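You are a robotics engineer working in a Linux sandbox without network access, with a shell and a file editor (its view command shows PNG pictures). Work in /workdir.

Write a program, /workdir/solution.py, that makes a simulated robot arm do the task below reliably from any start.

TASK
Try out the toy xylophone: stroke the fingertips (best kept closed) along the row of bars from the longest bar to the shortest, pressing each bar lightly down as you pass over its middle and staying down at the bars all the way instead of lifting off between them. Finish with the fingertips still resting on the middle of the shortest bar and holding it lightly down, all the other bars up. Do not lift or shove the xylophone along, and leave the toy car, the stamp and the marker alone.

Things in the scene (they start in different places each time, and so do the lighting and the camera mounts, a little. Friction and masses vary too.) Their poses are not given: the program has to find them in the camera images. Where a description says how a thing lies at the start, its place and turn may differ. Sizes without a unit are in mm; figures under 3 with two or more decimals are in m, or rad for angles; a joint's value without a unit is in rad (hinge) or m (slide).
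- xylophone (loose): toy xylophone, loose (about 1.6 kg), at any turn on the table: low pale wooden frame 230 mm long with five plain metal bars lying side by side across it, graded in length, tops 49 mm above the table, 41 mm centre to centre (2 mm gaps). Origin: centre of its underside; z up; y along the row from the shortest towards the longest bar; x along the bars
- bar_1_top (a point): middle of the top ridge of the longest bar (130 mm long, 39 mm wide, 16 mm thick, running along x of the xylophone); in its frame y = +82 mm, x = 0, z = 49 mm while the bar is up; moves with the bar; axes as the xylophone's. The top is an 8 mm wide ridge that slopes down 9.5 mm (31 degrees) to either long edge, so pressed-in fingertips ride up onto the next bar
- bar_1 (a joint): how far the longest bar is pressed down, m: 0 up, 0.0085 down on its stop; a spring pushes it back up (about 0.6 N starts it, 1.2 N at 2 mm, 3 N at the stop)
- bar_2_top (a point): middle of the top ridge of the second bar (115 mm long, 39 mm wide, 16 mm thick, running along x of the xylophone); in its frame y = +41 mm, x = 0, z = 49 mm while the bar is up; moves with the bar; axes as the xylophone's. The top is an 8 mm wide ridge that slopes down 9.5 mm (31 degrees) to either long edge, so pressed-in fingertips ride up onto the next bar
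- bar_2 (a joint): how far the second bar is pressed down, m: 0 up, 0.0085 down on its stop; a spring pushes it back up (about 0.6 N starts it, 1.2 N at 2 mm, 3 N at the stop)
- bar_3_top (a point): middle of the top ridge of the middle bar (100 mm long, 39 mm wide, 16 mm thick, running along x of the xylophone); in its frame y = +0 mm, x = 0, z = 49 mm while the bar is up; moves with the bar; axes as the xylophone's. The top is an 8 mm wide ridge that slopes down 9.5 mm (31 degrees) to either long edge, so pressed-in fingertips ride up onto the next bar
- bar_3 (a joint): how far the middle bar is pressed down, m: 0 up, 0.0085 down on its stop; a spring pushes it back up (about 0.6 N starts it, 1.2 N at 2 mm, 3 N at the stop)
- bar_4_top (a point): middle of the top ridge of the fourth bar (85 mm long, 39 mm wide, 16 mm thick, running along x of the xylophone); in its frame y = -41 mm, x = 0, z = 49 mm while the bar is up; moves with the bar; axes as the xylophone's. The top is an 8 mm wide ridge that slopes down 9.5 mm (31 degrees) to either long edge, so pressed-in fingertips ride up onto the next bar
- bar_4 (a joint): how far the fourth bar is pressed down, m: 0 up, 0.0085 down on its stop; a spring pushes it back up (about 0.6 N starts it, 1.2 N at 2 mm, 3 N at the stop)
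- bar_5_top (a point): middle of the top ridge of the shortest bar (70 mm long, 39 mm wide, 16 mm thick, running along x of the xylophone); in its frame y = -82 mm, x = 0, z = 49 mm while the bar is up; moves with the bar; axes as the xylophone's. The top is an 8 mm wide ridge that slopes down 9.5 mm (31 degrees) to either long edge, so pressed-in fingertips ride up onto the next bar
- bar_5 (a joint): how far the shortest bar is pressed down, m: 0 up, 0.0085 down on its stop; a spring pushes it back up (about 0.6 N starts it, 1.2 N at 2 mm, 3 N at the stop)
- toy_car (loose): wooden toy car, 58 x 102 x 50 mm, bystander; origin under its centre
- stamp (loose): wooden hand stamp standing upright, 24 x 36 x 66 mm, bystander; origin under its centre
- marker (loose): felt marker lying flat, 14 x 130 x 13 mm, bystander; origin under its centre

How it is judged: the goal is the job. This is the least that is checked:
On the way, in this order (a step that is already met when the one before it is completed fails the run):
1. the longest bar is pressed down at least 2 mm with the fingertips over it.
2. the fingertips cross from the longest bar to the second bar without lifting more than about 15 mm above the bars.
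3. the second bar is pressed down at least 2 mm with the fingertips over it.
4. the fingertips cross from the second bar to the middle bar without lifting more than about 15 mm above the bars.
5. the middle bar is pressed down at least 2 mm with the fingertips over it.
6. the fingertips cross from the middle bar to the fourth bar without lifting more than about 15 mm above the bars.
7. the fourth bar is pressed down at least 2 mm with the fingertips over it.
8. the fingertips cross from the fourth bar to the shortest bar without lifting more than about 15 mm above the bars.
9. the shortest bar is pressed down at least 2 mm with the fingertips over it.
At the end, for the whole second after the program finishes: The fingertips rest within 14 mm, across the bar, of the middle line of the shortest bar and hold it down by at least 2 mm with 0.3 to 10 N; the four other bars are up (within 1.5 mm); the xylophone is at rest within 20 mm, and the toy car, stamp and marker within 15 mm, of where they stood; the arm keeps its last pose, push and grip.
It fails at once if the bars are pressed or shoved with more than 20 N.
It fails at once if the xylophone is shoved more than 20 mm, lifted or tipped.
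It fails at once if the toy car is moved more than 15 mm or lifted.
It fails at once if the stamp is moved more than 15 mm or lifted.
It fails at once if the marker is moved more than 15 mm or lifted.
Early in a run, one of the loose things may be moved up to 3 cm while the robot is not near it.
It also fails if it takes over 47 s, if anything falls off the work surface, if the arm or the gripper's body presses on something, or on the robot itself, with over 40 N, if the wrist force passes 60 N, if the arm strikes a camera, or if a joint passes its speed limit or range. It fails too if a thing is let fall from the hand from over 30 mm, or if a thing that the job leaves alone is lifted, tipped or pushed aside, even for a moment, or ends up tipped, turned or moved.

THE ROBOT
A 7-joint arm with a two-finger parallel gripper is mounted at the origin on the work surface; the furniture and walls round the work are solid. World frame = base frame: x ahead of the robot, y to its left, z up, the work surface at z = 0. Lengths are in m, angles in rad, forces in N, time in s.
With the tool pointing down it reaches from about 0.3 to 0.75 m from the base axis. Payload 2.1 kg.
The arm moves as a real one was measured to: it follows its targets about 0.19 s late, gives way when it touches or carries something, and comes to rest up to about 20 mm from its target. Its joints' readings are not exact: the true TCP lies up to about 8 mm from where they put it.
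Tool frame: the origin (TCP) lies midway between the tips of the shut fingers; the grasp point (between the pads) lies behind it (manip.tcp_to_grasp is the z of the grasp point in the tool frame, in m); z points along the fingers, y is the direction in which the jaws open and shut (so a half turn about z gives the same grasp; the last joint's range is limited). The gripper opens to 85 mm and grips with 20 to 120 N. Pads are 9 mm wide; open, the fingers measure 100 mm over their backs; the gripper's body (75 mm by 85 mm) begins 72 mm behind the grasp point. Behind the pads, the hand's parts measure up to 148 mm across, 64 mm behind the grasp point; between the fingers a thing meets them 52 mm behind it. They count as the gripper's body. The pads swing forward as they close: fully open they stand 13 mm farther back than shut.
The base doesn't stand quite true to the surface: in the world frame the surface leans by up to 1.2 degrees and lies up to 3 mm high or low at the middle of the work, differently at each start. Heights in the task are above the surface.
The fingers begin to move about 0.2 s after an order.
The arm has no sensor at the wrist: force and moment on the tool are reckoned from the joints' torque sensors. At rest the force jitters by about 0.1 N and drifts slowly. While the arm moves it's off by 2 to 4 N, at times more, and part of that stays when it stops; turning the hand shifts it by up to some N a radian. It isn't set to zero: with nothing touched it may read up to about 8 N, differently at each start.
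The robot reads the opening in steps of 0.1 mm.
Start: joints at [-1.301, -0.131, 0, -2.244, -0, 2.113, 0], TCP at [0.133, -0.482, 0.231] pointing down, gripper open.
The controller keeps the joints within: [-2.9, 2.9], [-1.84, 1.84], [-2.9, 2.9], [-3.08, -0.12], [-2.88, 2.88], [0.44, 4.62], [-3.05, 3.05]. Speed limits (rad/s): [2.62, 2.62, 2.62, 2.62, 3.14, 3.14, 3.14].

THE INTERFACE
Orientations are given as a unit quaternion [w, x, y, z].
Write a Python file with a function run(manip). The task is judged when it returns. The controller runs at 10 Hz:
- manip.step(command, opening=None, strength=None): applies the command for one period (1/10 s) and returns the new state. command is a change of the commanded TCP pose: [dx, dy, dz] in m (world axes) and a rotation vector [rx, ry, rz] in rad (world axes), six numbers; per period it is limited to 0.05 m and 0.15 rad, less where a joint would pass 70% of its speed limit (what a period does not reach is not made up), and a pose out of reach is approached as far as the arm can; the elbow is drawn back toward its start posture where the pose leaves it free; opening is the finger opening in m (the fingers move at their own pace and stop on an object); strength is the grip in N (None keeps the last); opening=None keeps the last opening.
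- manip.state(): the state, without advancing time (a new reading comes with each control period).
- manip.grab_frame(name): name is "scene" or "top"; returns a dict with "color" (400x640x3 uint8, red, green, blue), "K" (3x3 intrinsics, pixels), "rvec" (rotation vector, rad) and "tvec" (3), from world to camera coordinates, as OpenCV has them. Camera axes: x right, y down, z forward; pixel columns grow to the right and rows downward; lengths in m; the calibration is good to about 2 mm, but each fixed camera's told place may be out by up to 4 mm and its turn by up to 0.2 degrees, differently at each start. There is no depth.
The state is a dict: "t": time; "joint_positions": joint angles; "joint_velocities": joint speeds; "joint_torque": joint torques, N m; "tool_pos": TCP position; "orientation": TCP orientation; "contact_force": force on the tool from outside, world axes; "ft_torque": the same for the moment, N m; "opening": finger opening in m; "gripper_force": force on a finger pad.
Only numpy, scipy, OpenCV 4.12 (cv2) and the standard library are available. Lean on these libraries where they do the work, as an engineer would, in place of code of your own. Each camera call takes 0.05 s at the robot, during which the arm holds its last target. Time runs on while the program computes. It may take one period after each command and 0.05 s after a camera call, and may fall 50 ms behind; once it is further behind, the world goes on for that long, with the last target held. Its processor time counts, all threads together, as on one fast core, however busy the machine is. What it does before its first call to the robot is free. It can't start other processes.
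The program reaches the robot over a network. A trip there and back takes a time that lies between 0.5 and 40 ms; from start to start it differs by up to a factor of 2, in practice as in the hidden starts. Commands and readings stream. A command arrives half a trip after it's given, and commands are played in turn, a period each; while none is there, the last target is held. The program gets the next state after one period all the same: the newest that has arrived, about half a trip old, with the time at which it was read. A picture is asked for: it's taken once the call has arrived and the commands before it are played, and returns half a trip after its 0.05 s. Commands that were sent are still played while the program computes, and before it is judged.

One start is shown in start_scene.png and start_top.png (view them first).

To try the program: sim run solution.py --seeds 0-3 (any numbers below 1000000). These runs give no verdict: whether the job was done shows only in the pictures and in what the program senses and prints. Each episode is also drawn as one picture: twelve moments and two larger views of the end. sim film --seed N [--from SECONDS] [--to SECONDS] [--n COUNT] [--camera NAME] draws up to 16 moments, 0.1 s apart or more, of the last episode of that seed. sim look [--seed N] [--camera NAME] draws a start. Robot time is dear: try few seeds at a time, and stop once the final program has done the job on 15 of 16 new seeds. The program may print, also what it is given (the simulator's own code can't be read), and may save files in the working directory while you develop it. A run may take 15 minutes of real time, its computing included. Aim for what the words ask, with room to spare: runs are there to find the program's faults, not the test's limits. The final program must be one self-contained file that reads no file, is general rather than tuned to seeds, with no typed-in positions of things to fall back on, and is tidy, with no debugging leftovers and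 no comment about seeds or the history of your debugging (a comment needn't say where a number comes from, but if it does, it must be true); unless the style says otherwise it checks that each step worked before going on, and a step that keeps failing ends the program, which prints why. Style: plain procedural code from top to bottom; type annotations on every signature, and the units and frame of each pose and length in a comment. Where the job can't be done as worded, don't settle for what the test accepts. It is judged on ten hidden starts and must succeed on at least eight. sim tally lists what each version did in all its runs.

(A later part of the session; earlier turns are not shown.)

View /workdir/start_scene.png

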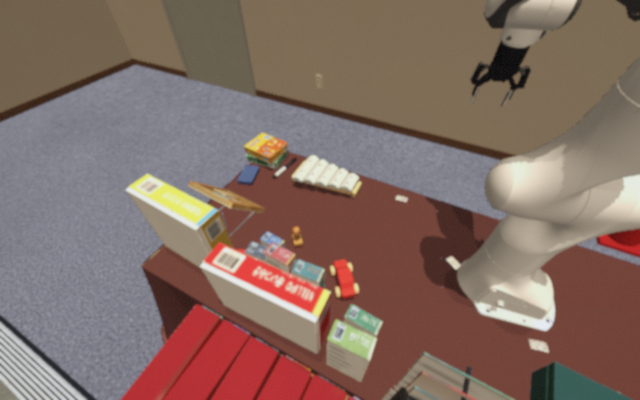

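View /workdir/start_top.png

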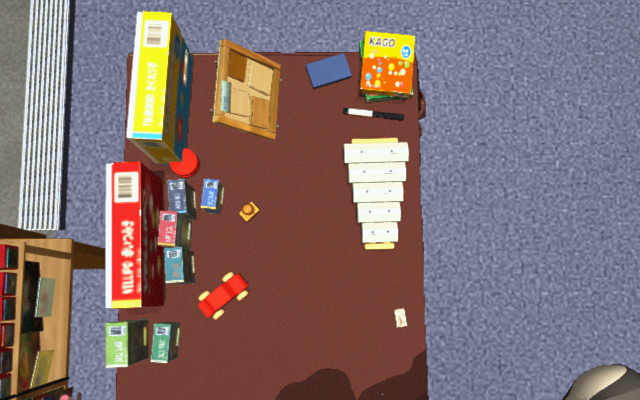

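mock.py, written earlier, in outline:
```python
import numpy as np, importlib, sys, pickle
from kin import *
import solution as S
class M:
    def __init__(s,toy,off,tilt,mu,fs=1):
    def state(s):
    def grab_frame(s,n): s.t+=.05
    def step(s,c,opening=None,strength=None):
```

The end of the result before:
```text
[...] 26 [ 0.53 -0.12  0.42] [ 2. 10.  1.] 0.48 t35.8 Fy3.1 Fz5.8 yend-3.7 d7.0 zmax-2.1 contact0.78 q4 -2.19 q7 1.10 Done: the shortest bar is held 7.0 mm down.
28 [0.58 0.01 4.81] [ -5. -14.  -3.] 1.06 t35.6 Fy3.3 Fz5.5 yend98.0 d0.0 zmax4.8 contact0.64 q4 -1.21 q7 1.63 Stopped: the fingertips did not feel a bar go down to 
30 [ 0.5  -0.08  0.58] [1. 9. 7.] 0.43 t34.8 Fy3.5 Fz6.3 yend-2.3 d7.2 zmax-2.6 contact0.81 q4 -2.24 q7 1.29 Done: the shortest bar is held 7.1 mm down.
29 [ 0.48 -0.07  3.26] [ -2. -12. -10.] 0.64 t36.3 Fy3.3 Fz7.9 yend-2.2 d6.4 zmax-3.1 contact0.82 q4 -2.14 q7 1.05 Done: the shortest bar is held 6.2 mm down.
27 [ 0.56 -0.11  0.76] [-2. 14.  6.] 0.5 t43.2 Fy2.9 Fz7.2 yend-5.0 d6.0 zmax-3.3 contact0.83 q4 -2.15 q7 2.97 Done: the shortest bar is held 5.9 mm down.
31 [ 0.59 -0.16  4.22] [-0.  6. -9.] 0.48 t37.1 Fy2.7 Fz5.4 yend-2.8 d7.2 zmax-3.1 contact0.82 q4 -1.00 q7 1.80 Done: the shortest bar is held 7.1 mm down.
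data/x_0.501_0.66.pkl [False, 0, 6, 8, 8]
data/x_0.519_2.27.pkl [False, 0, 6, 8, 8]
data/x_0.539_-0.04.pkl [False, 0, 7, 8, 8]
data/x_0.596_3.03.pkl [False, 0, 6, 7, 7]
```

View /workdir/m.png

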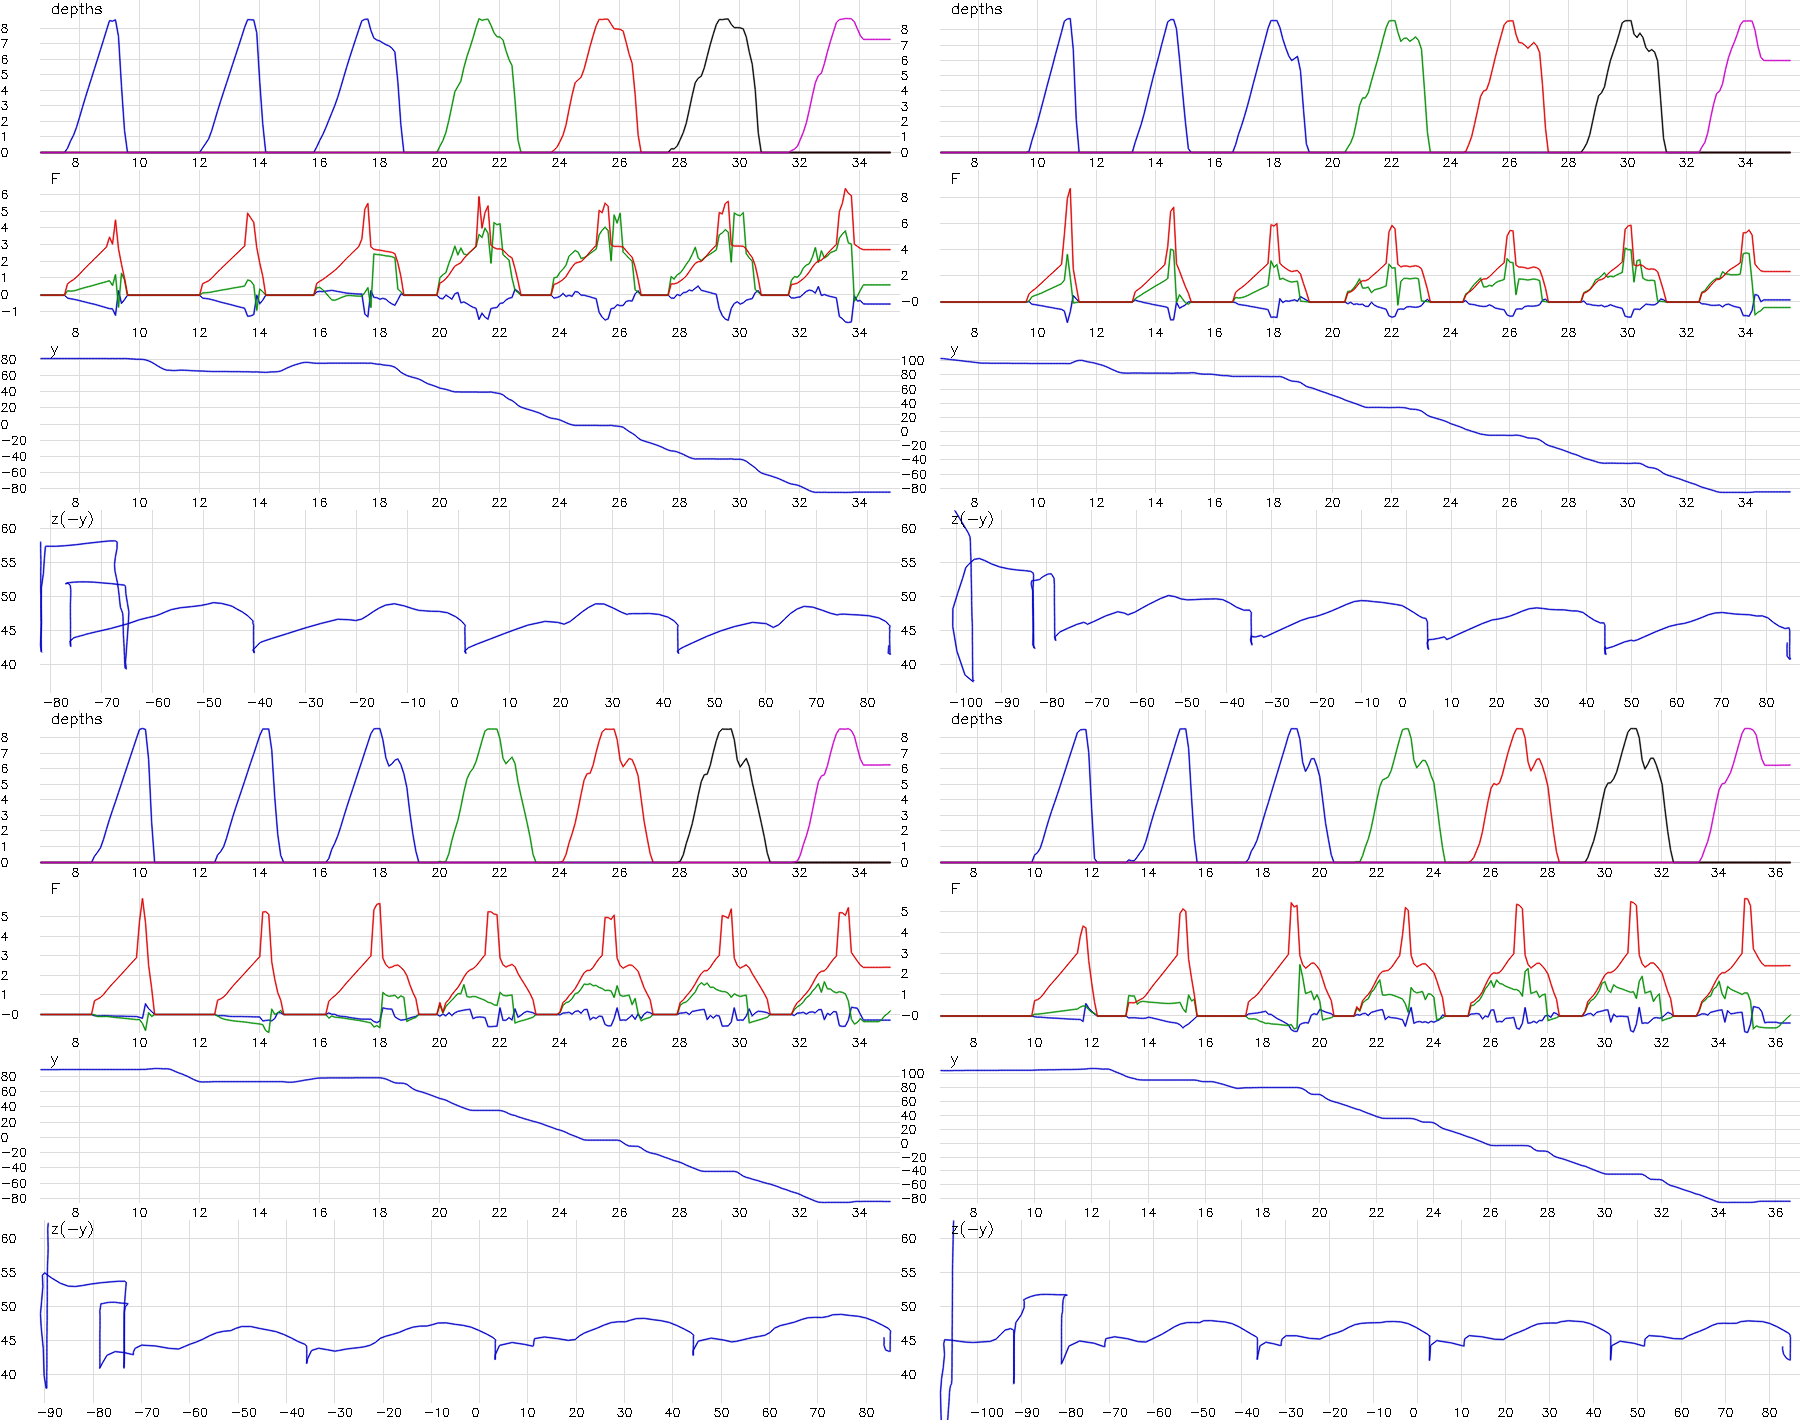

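```bash
cd /workdir; cat > dbg.py <<'E'
import mock,sys,numpy as np,solution as S
np.set_printoptions(precision=2,suppress=True,linewidth=200)
f=S.follow
def g(arm,p,gain,load=S.NO_LOAD):
    f(arm,p,gain,load)
    if float(sys.argv[2])<arm.state['t']<float(sys.argv[3]):
        fl,J=S.jacobians(arm.state['joint_positions']);C=J@np.linalg.solve(fl.T@S.FLANGE_STIFFNESS@fl+S.JOINT_STIFFNESS,J.T)
        print(round(arm.state['t'],1),S.tip(arm)*1e3,S.lag(arm)*1e3,S.to_toy(arm.toy,arm.sent_pos)*1e3,arm.manip.F,arm.state['joint_positions'],np.linalg.inv(C[:3,:3])[2,2].round(),(1/C[2,2]).round())
S.follow=g; mock.one(int(sys.argv[1]))
E
python3 dbg.py 12 5 11; python3 dbg.py 19 18.6 21;python3 dbg.py 27 20 20.2; python3 dbg.py 28 15 15.3
```

```text
12 [0.5  0.02 1.19] [-3. -5. -5.] 0.44 t10.8 Fy7.9 Fz15.9 yend180.3 d0.0 zmax-16.2 contact1.00 q4 -2.24 q7 1.75 5.1 [-1.75 90.1  97.13] [1.75 1.9  0.04] [ 3.66 89.22 85.53] [0. 0. 0.] [-0.8  -0.44  1.15 -2.82  0.63  2.76  1.73] 2037.0 666.0
5.2 [-0.09 90.27 92.11] [ 0.09  1.73 -0.28] [ 4.19 89.82 80.72] [0. 0. 0.] [-0.82 -0.42  1.18 -2.82  0.63  2.78  1.74] 2211.0 682.0
5.3 [ 0.97 90.59 87.05] [-0.97  1.41 -0.43] [ 4.41 90.41 76.41] [0. 0. 0.] [-0.84 -0.41  1.2  -2.82  0.63  2.8   1.74] 2418.0 700.0
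5.4 [ 1.47 91.08 82.2 ] [-1.47  0.92 -0.45] [ 4.41 90.94 72.84] [0. 0. 0.] [-0.86 -0.39  1.23 -2.82  0.63  2.82  1.74] 2652.0 718.0
5.5 [ 1.63 91.63 77.9 ] [-1.63  0.37 -0.46] [ 4.32 91.36 70.18] [0. 0. 0.] [-0.88 -0.37  1.25 -2.82  0.63  2.84  1.75] 2899.0 737.0
5.6 [ 1.68 92.14 74.41] [-1.68 -0.14 -0.54] [ 4.34 91.57 68.62] [0. 0. 0.] [-0.9  -0.36  1.27 -2.82  0.63  2.86  1.75] 3134.0 753.0
5.7 [ 1.82 92.52 71.94] [-1.82 -0.52 -0.74] [ 5.09 91.2  68.5 ] [0. 0. 0.] [-0.91 -0.35  1.28 -2.83  0.63  2.87  1.75] 3324.0 766.0
5.8 [ 2.1  92.73 70.68] [-2.1  -0.73 -1.12] [ 3.4  90.51 71.66] [0. 0. 0.] [-0.91 -0.34  1.29 -2.83  0.63  2.87  1.75] 3430.0 773.0
5.9 [ 2.13 92.8  70.58] [-2.13 -0.8  -1.58] [ 3.08 90.05 70.84] [0. 0. 0.] [-0.92 -0.34  1.29 -2.83  0.63  2.87  1.75] 3435.0 773.0
6.0 [ 2.14 92.75 70.61] [-2.14 -0.75 -1.61] [ 3.21 89.92 69.89] [0. 0. 0.] [-0.92 -0.34  1.29 -2.83  0.63  2.87  1.75] 3434.0 773.0
6.1 [ 2.19 92.48 70.77] [-2.19 -0.48 -1.77] [ 2.77 89.79 69.55] [0. 0. 0.] [-0.92 -0.34  1.29 -2.83  0.63  2.87  1.75] 3430.0 772.0
6.2 [ 2.18 92.2  70.92] [-2.18 -0.2  -1.92] [ 2.25 89.8  69.12] [0. 0. 0.] [-0.92 -0.34  1.29 -2.83  0.63  2.87  1.75] 3428.0 771.0
6.3 [ 1.97 91.92 70.88] [-1.97  0.08 -1.88] [ 2.86 90.79 66.3 ] [0. 0. 0.] [-0.92 -0.34  1.29 -2.83  0.63  2.88  1.75] 3443.0 771.0
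6.4 [ 1.55 91.7  70.13] [-1.55  0.3  -1.13] [ 2.72 90.78 65.42] [0. 0. 0.] [-0.93 -0.34  1.3  -2.83  0.63  2.88  1.75] 3537.0 775.0
6.5 [ 1.05 91.69 68.73] [-1.05  0.31 -0.63] [ 2.7  90.79 64.6 ] [0. 0. 0.] [-0.94 -0.34  1.31 -2.83  0.63  2.88  1.75] 3698.0 784.0
6.6 [ 0.69 91.68 67.42] [-0.69  0.32 -0.22] [ 2.77 90.82 63.8 ] [0. 0. 0.] [-0.95 -0.34  1.32 -2.83  0.63  2.89  1.75] 3857.0 793.0
6.7 [ 0.54 91.65 66.42] [-0.54  0.35 -0.12] [ 2.84 90.86 62.98] [0. 0. 0.] [-0.96 -0.33  1.33 -2.83  0.63  2.89  1.75] 3990.0 799.0
6.8 [ 0.59 91.64 65.61] [-0.59  0.36 -0.21] [ 2.87 90.9  62.14] [0. 0. 0.] [-0.96 -0.33  1.34 -2.83  0.63  2.9   1.75] 4106.0 805.0
6.9 [ 0.72 91.65 64.83] [-0.72  0.35 -0.33] [ 2.86 90.95 61.28] [0. 0. 0.] [-0.97 -0.33  1.34 -2.83  0.63  2.9   1.75] 4225.0 810.0
7.0 [ 0.81 91.67 64.01] [-0.81  0.33 -0.41] [ 2.83 91.01 60.41] [0. 0. 0.] [-0.98 -0.32  1.35 -2.83  0.63  2.9   1.75] 4359.0 816.0
7.1 [ 0.81 91.68 63.12] [-0.81  0.32 -0.42] [ 2.81 91.07 59.56] [0. 0. 0.] [-0.99 -0.32  1.36 -2.83  0.63  2.91  1.75] 4511.0 822.0
7.2 [ 0.74 91.68 62.21] [-0.74  0.32 -0.41] [ 2.8  91.11 58.71] [0. 0. 0.] [-0.99 -0.32  1.37 -2.83  0.63  2.91  1.75] 4676.0 829.0
7.3 [ 0.66 91.68 61.3 ] [-0.66  0.32 -0.4 ] [ 2.82 91.15 57.88] [0. 0. 0.] [-1.   -0.32  1.38 -2.83  0.63  2.91  1.75] 4850.0 836.0
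7.4 [ 0.61 91.68 60.41] [-0.61  0.32 -0.41] [ 2.84 91.19 57.04] [0. 0. 0.] [-1.01 -0.32  1.39 -2.83  0.63  2.92  1.75] 5034.0 843.0
7.5 [ 0.59 91.68 59.53] [-0.59  0.32 -0.43] [ 2.86 91.23 56.21] [0. 0. 0.] [-1.02 -0.31  1.4  -2.83  0.63  2.92  1.75] 5230.0 850.0
7.6 [ 0.57 91.69 58.64] [-0.57  0.31 -0.44] [ 2.89 91.27 55.37] [0. 0. 0.] [-1.03 -0.31  1.4  -2.83  0.63  2.93  1.75] 5440.0 857.0
7.7 [ 0.54 91.7  57.75] [-0.54  0.3  -0.45] [ 2.92 91.31 54.54] [0. 0. 0.] [-1.04 -0.31  1.41 -2.83  0.63  2.93  1.75] 5666.0 865.0
7.8 [ 0.51 91.72 56.86] [-0.51  0.28 -0.46] [ 2.95 91.35 53.71] [0. 0. 0.] [-1.05 -0.31  1.42 -2.83  0.63  2.93  1.75] 5909.0 872.0
7.9 [ 0.47 91.74 55.96] [-0.47  0.26 -0.46] [ 2.99 91.38 52.89] [0. 0. 0.] [-1.05 -0.3   1.43 -2.83  0.63  2.94  1.75] 6171.0 880.0
8.0 [ 0.43 91.76 55.06] [-0.43  0.24 -0.46] [ 3.04 91.41 52.07] [0. 0. 0.] [-1.06 -0.3   1.44 -2.83  0.63  2.94  1.75] 6452.0 888.0
8.1 [ 0.38 91.79 54.15] [-0.38  0.21 -0.45] [ 3.1  91.44 51.25] [0. 0. 0.] [-1.07 -0.3   1.45 -2.83  0.63  2.94  1.75] 6755.0 896.0
8.2 [ 0.33 91.82 53.24] [-0.33  0.18 -0.44] [ 3.16 91.46 50.44] [0. 0. 0.] [-1.08 -0.3   1.46 -2.83  0.63  2.95  1.75] 7081.0 905.0
8.3 [ 0.28 91.86 52.33] [-0.28  0.14 -0.43] [ 3.24 91.48 49.63] [0. 0. 0.] [-1.09 -0.29  1.47 -2.83  0.63  2.95  1.75] 7433.0 914.0
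8.4 [ 0.23 91.9  51.41] [-0.23  0.1  -0.41] [ 3.32 91.5  48.83] [0. 0. 0.] [-1.1  -0.29  1.48 -2.83  0.63  2.96  1.75] 7813.0 922.0
8.5 [ 0.18 91.96 50.49] [-0.18  0.04 -0.39] [ 3.42 91.5  48.03] [0. 0. 0.] [-1.11 -0.29  1.49 -2.83  0.63  2.96  1.75] 8222.0 932.0
8.6 [ 0.17 92.06 49.56] [-0.17 -0.06 -0.36] [ 3.52 91.51 47.24] [0. 0. 0.] [-1.12 -0.29  1.51 -2.83  0.63  2.96  1.75] 8663.0 941.0
8.7 [ 0.18 92.19 48.63] [-0.18 -0.19 -0.33] [ 3.62 91.5  46.45] [0. 0. 0.] [-1.14 -0.29  1.52 -2.83  0.63  2.97  1.75] 9134.0 950.0
8.8 [ 0.17 92.32 47.7 ] [-0.17 -0.32 -0.3 ] [ 3.73 91.48 45.67] [0. 0. 0.] [-1.15 -0.28  1.53 -2.83  0.63  2.97  1.75] 9635.0 960.0
8.9 [ 0.15 92.46 46.76] [-0.15 -0.46 -0.26] [ 3.84 91.46 44.9 ] [0. 0. 0.] [-1.16 -0.28  1.54 -2.83  0.63  2.97  1.75] 10165.0 969.0
9.0 [ 0.11 92.61 45.82] [-0.11 -0.61 -0.22] [ 3.97 91.42 44.13] [0. 0. 0.] [-1.17 -0.28  1.55 -2.83  0.64  2.98  1.75] 10723.0 979.0
9.1 [ 0.06 92.76 44.86] [-0.06 -0.76 -0.16] [ 4.11 91.36 43.37] [0. 0. 0.] [-1.18 -0.28  1.57 -2.83  0.64  2.98  1.75] 11309.0 989.0
9.2 [-0.   92.93 43.91] [ 0.   -0.93 -0.11] [ 4.27 91.3  42.62] [0. 0. 0.] [-1.19 -0.28  1.58 -2.83  0.64  2.99  1.75] 11916.0 999.0
9.3 [-0.07 93.11 42.94] [ 0.07 -1.11 -0.04] [ 4.43 91.22 41.87] [0. 0. 0.] [-1.2  -0.28  1.59 -2.83  0.64  2.99  1.75] 12539.0 1010.0
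9.4 [-0.14 93.3  41.96] [ 0.14 -1.3   0.04] [ 4.61 91.12 41.13] [0. 0. 0.] [-1.21 -0.28  1.6  -2.83  0.65  2.99  1.75] 13167.0 1020.0
9.5 [-0.22 93.51 40.97] [ 0.22 -1.51  0.13] [ 4.81 91.01 40.4 ] [0. 0. 0.] [-1.23 -0.28  1.62 -2.83  0.65  3.    1.75] 13787.0 1030.0
9.6 [-0.3  93.74 39.97] [ 0.3  -1.74  0.23] [ 5.01 90.89 39.67] [0. 0. 0.] [-1.24 -0.27  1.63 -2.83  0.65  3.    1.75] 14384.0 1041.0
9.7 [-0.39 93.99 38.96] [ 0.39 -1.99  0.34] [ 5.23 90.75 38.95] [0. 0. 0.] [-1.25 -0.27  1.65 -2.83  0.66  3.    1.75] 14937.0 1051.0
9.8 [-0.39 94.02 38.1 ] [ 0.39 -2.02  0.3 ] [ 5.45 90.59 38.23] [-0.01  0.17  0.84] [-1.26 -0.27  1.66 -2.83  0.66  3.01  1.75] 15370.0 1059.0
9.9 [-0.43 94.04 37.27] [ 0.43 -2.04  0.23] [ 5.67 90.43 37.51] [0.14 0.15 1.08] [-1.27 -0.27  1.67 -2.83  0.66  3.01  1.74] 15695.0 1067.0
10.0 [-0.52 94.1  36.4 ] [ 0.52 -2.1   0.2 ] [ 5.9  90.25 36.8 ] [0.17 0.18 1.32] [-1.29 -0.27  1.69 -2.83  0.67  3.02  1.74] 15942.0 1074.0
10.1 [-0.7  94.2  35.49] [ 0.7  -2.2   0.21] [ 6.15 90.05 36.09] [0.21 0.22 1.57] [-1.3  -0.27  1.7  -2.83  0.68  3.02  1.74] 16100.0 1083.0
10.2 [-0.71 94.19 34.64] [ 0.71 -2.19  0.16] [ 6.4  89.84 35.39] [0.   0.41 1.81] [-1.31 -0.27  1.72 -2.83  0.68  3.02  1.73] 16158.0 1090.0
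10.3 [-0.7  94.18 33.78] [ 0.7  -2.18  0.12] [ 6.58 89.67 34.67] [-0.08  0.62  2.07] [-1.32 -0.27  1.73 -2.82  0.69  3.03  1.72] 16107.0 1099.0
10.4 [-0.68 94.16 32.91] [ 0.68 -2.16  0.09] [ 6.71 89.49 33.94] [-0.18  0.83  2.32] [-1.34 -0.27  1.74 -2.82  0.7   3.03  1.72] 15922.0 1107.0
10.5 [-0.67 94.15 32.04] [ 0.67 -2.15  0.06] [ 6.81 89.29 33.21] [-0.27  1.01  2.58] [-1.35 -0.27  1.76 -2.82  0.7   3.03  1.71] 15605.0 1114.0
10.6 [-0.66 94.13 31.19] [ 0.66 -2.13  0.01] [ 6.89 89.08 32.51] [-0.37  1.2   2.83] [-1.37 -0.27  1.77 -2.82  0.71  3.03  1.7 ] 15182.0 1121.0
10.7 [-0.6  94.12 30.36] [ 0.6  -2.12 -0.06] [ 6.99 88.88 31.83] [-0.42  1.39  3.37] [-1.38 -0.27  1.79 -2.82  0.72  3.03  1.69] 14682.0 1127.0
10.8 [ 0.05 93.47 30.16] [-0.05 -1.47 -0.76] [ 7.13 88.72 31.18] [-2.09  7.92 15.93] [-1.39 -0.27  1.8  -2.82  0.73  3.04  1.68] 14048.0 1124.0
Stopped: the hand met an unexpected 18 N.
19 [0.52 0.02 1.72] [-4. -6.  4.] 0.75 t20.8 Fy7.2 Fz11.0 yend120.5 d0.0 zmax-2.2 contact0.69 q4 -2.24 q7 1.46 18.7 [ 0.18 48.05 53.69] [-0.18  1.12 -0.2 ] [ 3.97 40.12 54.  ] [0. 0. 0.] [-0.64  0.05  0.64 -2.72  0.07  3.02  1.36] 1157.0 611.0
18.8 [ 0.1  46.66 53.81] [-0.1   1.11 -0.25] [ 3.85 38.77 53.95] [0. 0. 0.] [-0.63  0.06  0.64 -2.71  0.06  3.02  1.37] 1140.0 607.0
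18.9 [ 0.07 45.34 53.79] [-0.07  1.04 -0.23] [ 3.74 37.41 53.88] [0. 0. 0.] [-0.62  0.06  0.63 -2.71  0.04  3.02  1.38] 1124.0 604.0
19.0 [ 0.06 44.02 53.72] [-0.06  0.96 -0.16] [ 3.64 36.05 53.81] [0. 0. 0.] [-0.62  0.06  0.62 -2.71  0.03  3.02  1.38] 1108.0 601.0
19.1 [ 0.06 42.64 53.66] [-0.06  0.94 -0.1 ] [ 3.93 33.62 53.57] [0. 0. 0.] [-0.61  0.07  0.61 -2.7   0.02  3.02  1.39] 1092.0 598.0
19.2 [ 0.17 40.87 53.65] [-0.17  1.3  -0.09] [ 3.89 32.12 53.46] [0. 0. 0.] [-0.6   0.07  0.6  -2.7   0.01  3.02  1.4 ] 1076.0 595.0
19.3 [ 0.27 39.27 53.51] [-0.27  1.5   0.05] [ 3.83 30.58 53.37] [-0.1   0.88  0.69] [-0.59  0.08  0.59 -2.69  0.01  3.01  1.41] 1061.0 592.0
19.4 [ 0.23 38.23 53.31] [-0.23  1.14  0.25] [ 3.81 26.11 53.22] [0.17 1.16 0.83] [-0.58  0.08  0.58 -2.69 -0.    3.01  1.41] 1047.0 589.0
19.5 [ 0.2  37.01 53.11] [-0.2   0.96  0.45] [ 3.85 24.44 52.62] [0.2  1.38 0.98] [-0.58  0.08  0.57 -2.68 -0.01  3.01  1.42] 1033.0 586.0
19.6 [ 0.2  35.75 52.75] [-0.2   0.83  0.3 ] [ 3.89 23.13 51.93] [0.09 1.4  1.18] [-0.56  0.09  0.56 -2.68 -0.02  3.01  1.43] 1017.0 583.0
19.7 [ 0.19 34.45 52.28] [-0.19  0.73  0.25] [ 3.91 21.89 51.09] [0.05 1.9  1.41] [-0.55  0.09  0.55 -2.68 -0.03  3.01  1.44] 1001.0 579.0
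19.8 [ 0.18 33.32 51.67] [-0.18  0.45  0.35] [ 3.77 22.22 50.6 ] [0.01 1.9  1.68] [-0.54  0.1   0.53 -2.67 -0.04  3.01  1.44] 986.0 577.0
19.9 [ 0.15 32.88 50.95] [-0.15 -0.51  0.56] [ 3.8  22.11 49.57] [0.22 2.23 1.93] [-0.53  0.1   0.52 -2.67 -0.04  3.01  1.45] 975.0 575.0
20.0 [ 0.15 32.87 50.38] [-0.15 -0.9   0.98] [ 3.72 21.93 48.65] [0.3  2.33 2.1 ] [-0.52  0.1   0.51 -2.67 -0.05  3.01  1.45] 967.0 574.0
20.1 [ 0.14 32.89 49.8 ] [-0.14 -0.92  0.66] [ 3.67 21.77 47.74] [0.37 2.17 2.26] [-0.51  0.1   0.5  -2.67 -0.05  3.02  1.45] 958.0 572.0
20.2 [ 0.13 32.89 49.16] [-0.13 -0.92  0.4 ] [ 3.63 21.67 46.82] [0.42 2.21 2.45] [-0.5   0.1   0.49 -2.67 -0.06  3.02  1.46] 950.0 570.0
20.3 [ 0.13 32.88 48.48] [-0.13 -0.91  0.18] [ 3.57 21.58 45.9 ] [0.44 2.3  2.64] [-0.49  0.11  0.48 -2.67 -0.06  3.02  1.46] 942.0 569.0
20.4 [ 0.12 32.88 47.79] [-0.12 -0.9  -0.03] [ 3.51 21.5  44.98] [0.46 2.4  2.85] [-0.48  0.11  0.47 -2.67 -0.06  3.02  1.46] 934.0 567.0
20.5 [ 0.11 32.87 47.1 ] [-0.11 -0.9  -0.24] [ 3.45 21.41 44.05] [0.5  2.49 3.05] [-0.47  0.11  0.46 -2.67 -0.06  3.03  1.46] 927.0 566.0
20.6 [ 0.08 32.66 46.91] [-0.08 -0.68 -0.95] [ 3.39 21.34 43.13] [0.87 4.62 7.12] [-0.46  0.11  0.45 -2.67 -0.06  3.03  1.46] 919.0 564.0
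20.7 [ 0.04 32.53 46.84] [-0.04 -0.56 -1.78] [ 3.34 21.28 42.2 ] [1.24 5.79 8.76] [-0.46  0.11  0.44 -2.67 -0.06  3.03  1.46] 911.0 562.0
20.8 [ 0.02 32.4  46.79] [-0.02 -0.43 -2.63] [ 3.29 21.25 41.28] [ 1.37  7.17 11.02] [-0.45  0.11  0.44 -2.67 -0.06  3.03  1.46] 904.0 560.0
Stopped: the hand met an unexpected 13 N.
27 [ 0.56 -0.11  0.76] [-2. 14.  6.] 0.5 t43.2 Fy2.9 Fz7.2 yend-5.0 d6.0 zmax-3.3 contact0.83 q4 -2.15 q7 2.97 20.0 [-1.43 98.73 59.08] [1.43 2.45 0.14] [ 2.2  91.81 59.07] [0. 0. 0.] [-0.35  0.09  0.29 -2.57 -0.6   2.78  2.86] 786.0 535.0
20.1 [-2.5  97.72 58.88] [2.5  2.77 0.34] [ 1.96 90.99 59.1 ] [0. 0. 0.] [-0.35  0.09  0.29 -2.57 -0.6   2.78  2.86] 786.0 535.0
Done: the shortest bar is held 5.9 mm down.
28 [0.58 0.01 4.81] [ -5. -14.  -3.] 1.06 t35.6 Fy3.3 Fz5.5 yend98.0 d0.0 zmax4.8 contact0.64 q4 -1.21 q7 1.63 15.1 [-0.66 80.   37.87] [ 0.66 -4.   -5.54] [ 1.43 79.01 28.83] [-0.41  1.95  2.52] [-0.07  0.81  0.13 -1.35 -0.11  1.9   1.55] 528.0 518.0
15.2 [-0.66 80.   37.3 ] [ 0.66 -4.   -5.87] [ 1.51 78.92 27.93] [-0.44  1.98  2.68] [-0.07  0.81  0.13 -1.35 -0.11  1.9   1.55] 528.0 518.0
15.3 [-0.65 79.99 36.72] [ 0.65 -3.99 -6.19] [ 1.58 78.82 27.03] [-0.46  2.02  2.85] [-0.07  0.81  0.13 -1.35 -0.11  1.9   1.55] 528.0 518.0
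Stopped: the fingertips did not feel a bar go down to its stop.
```

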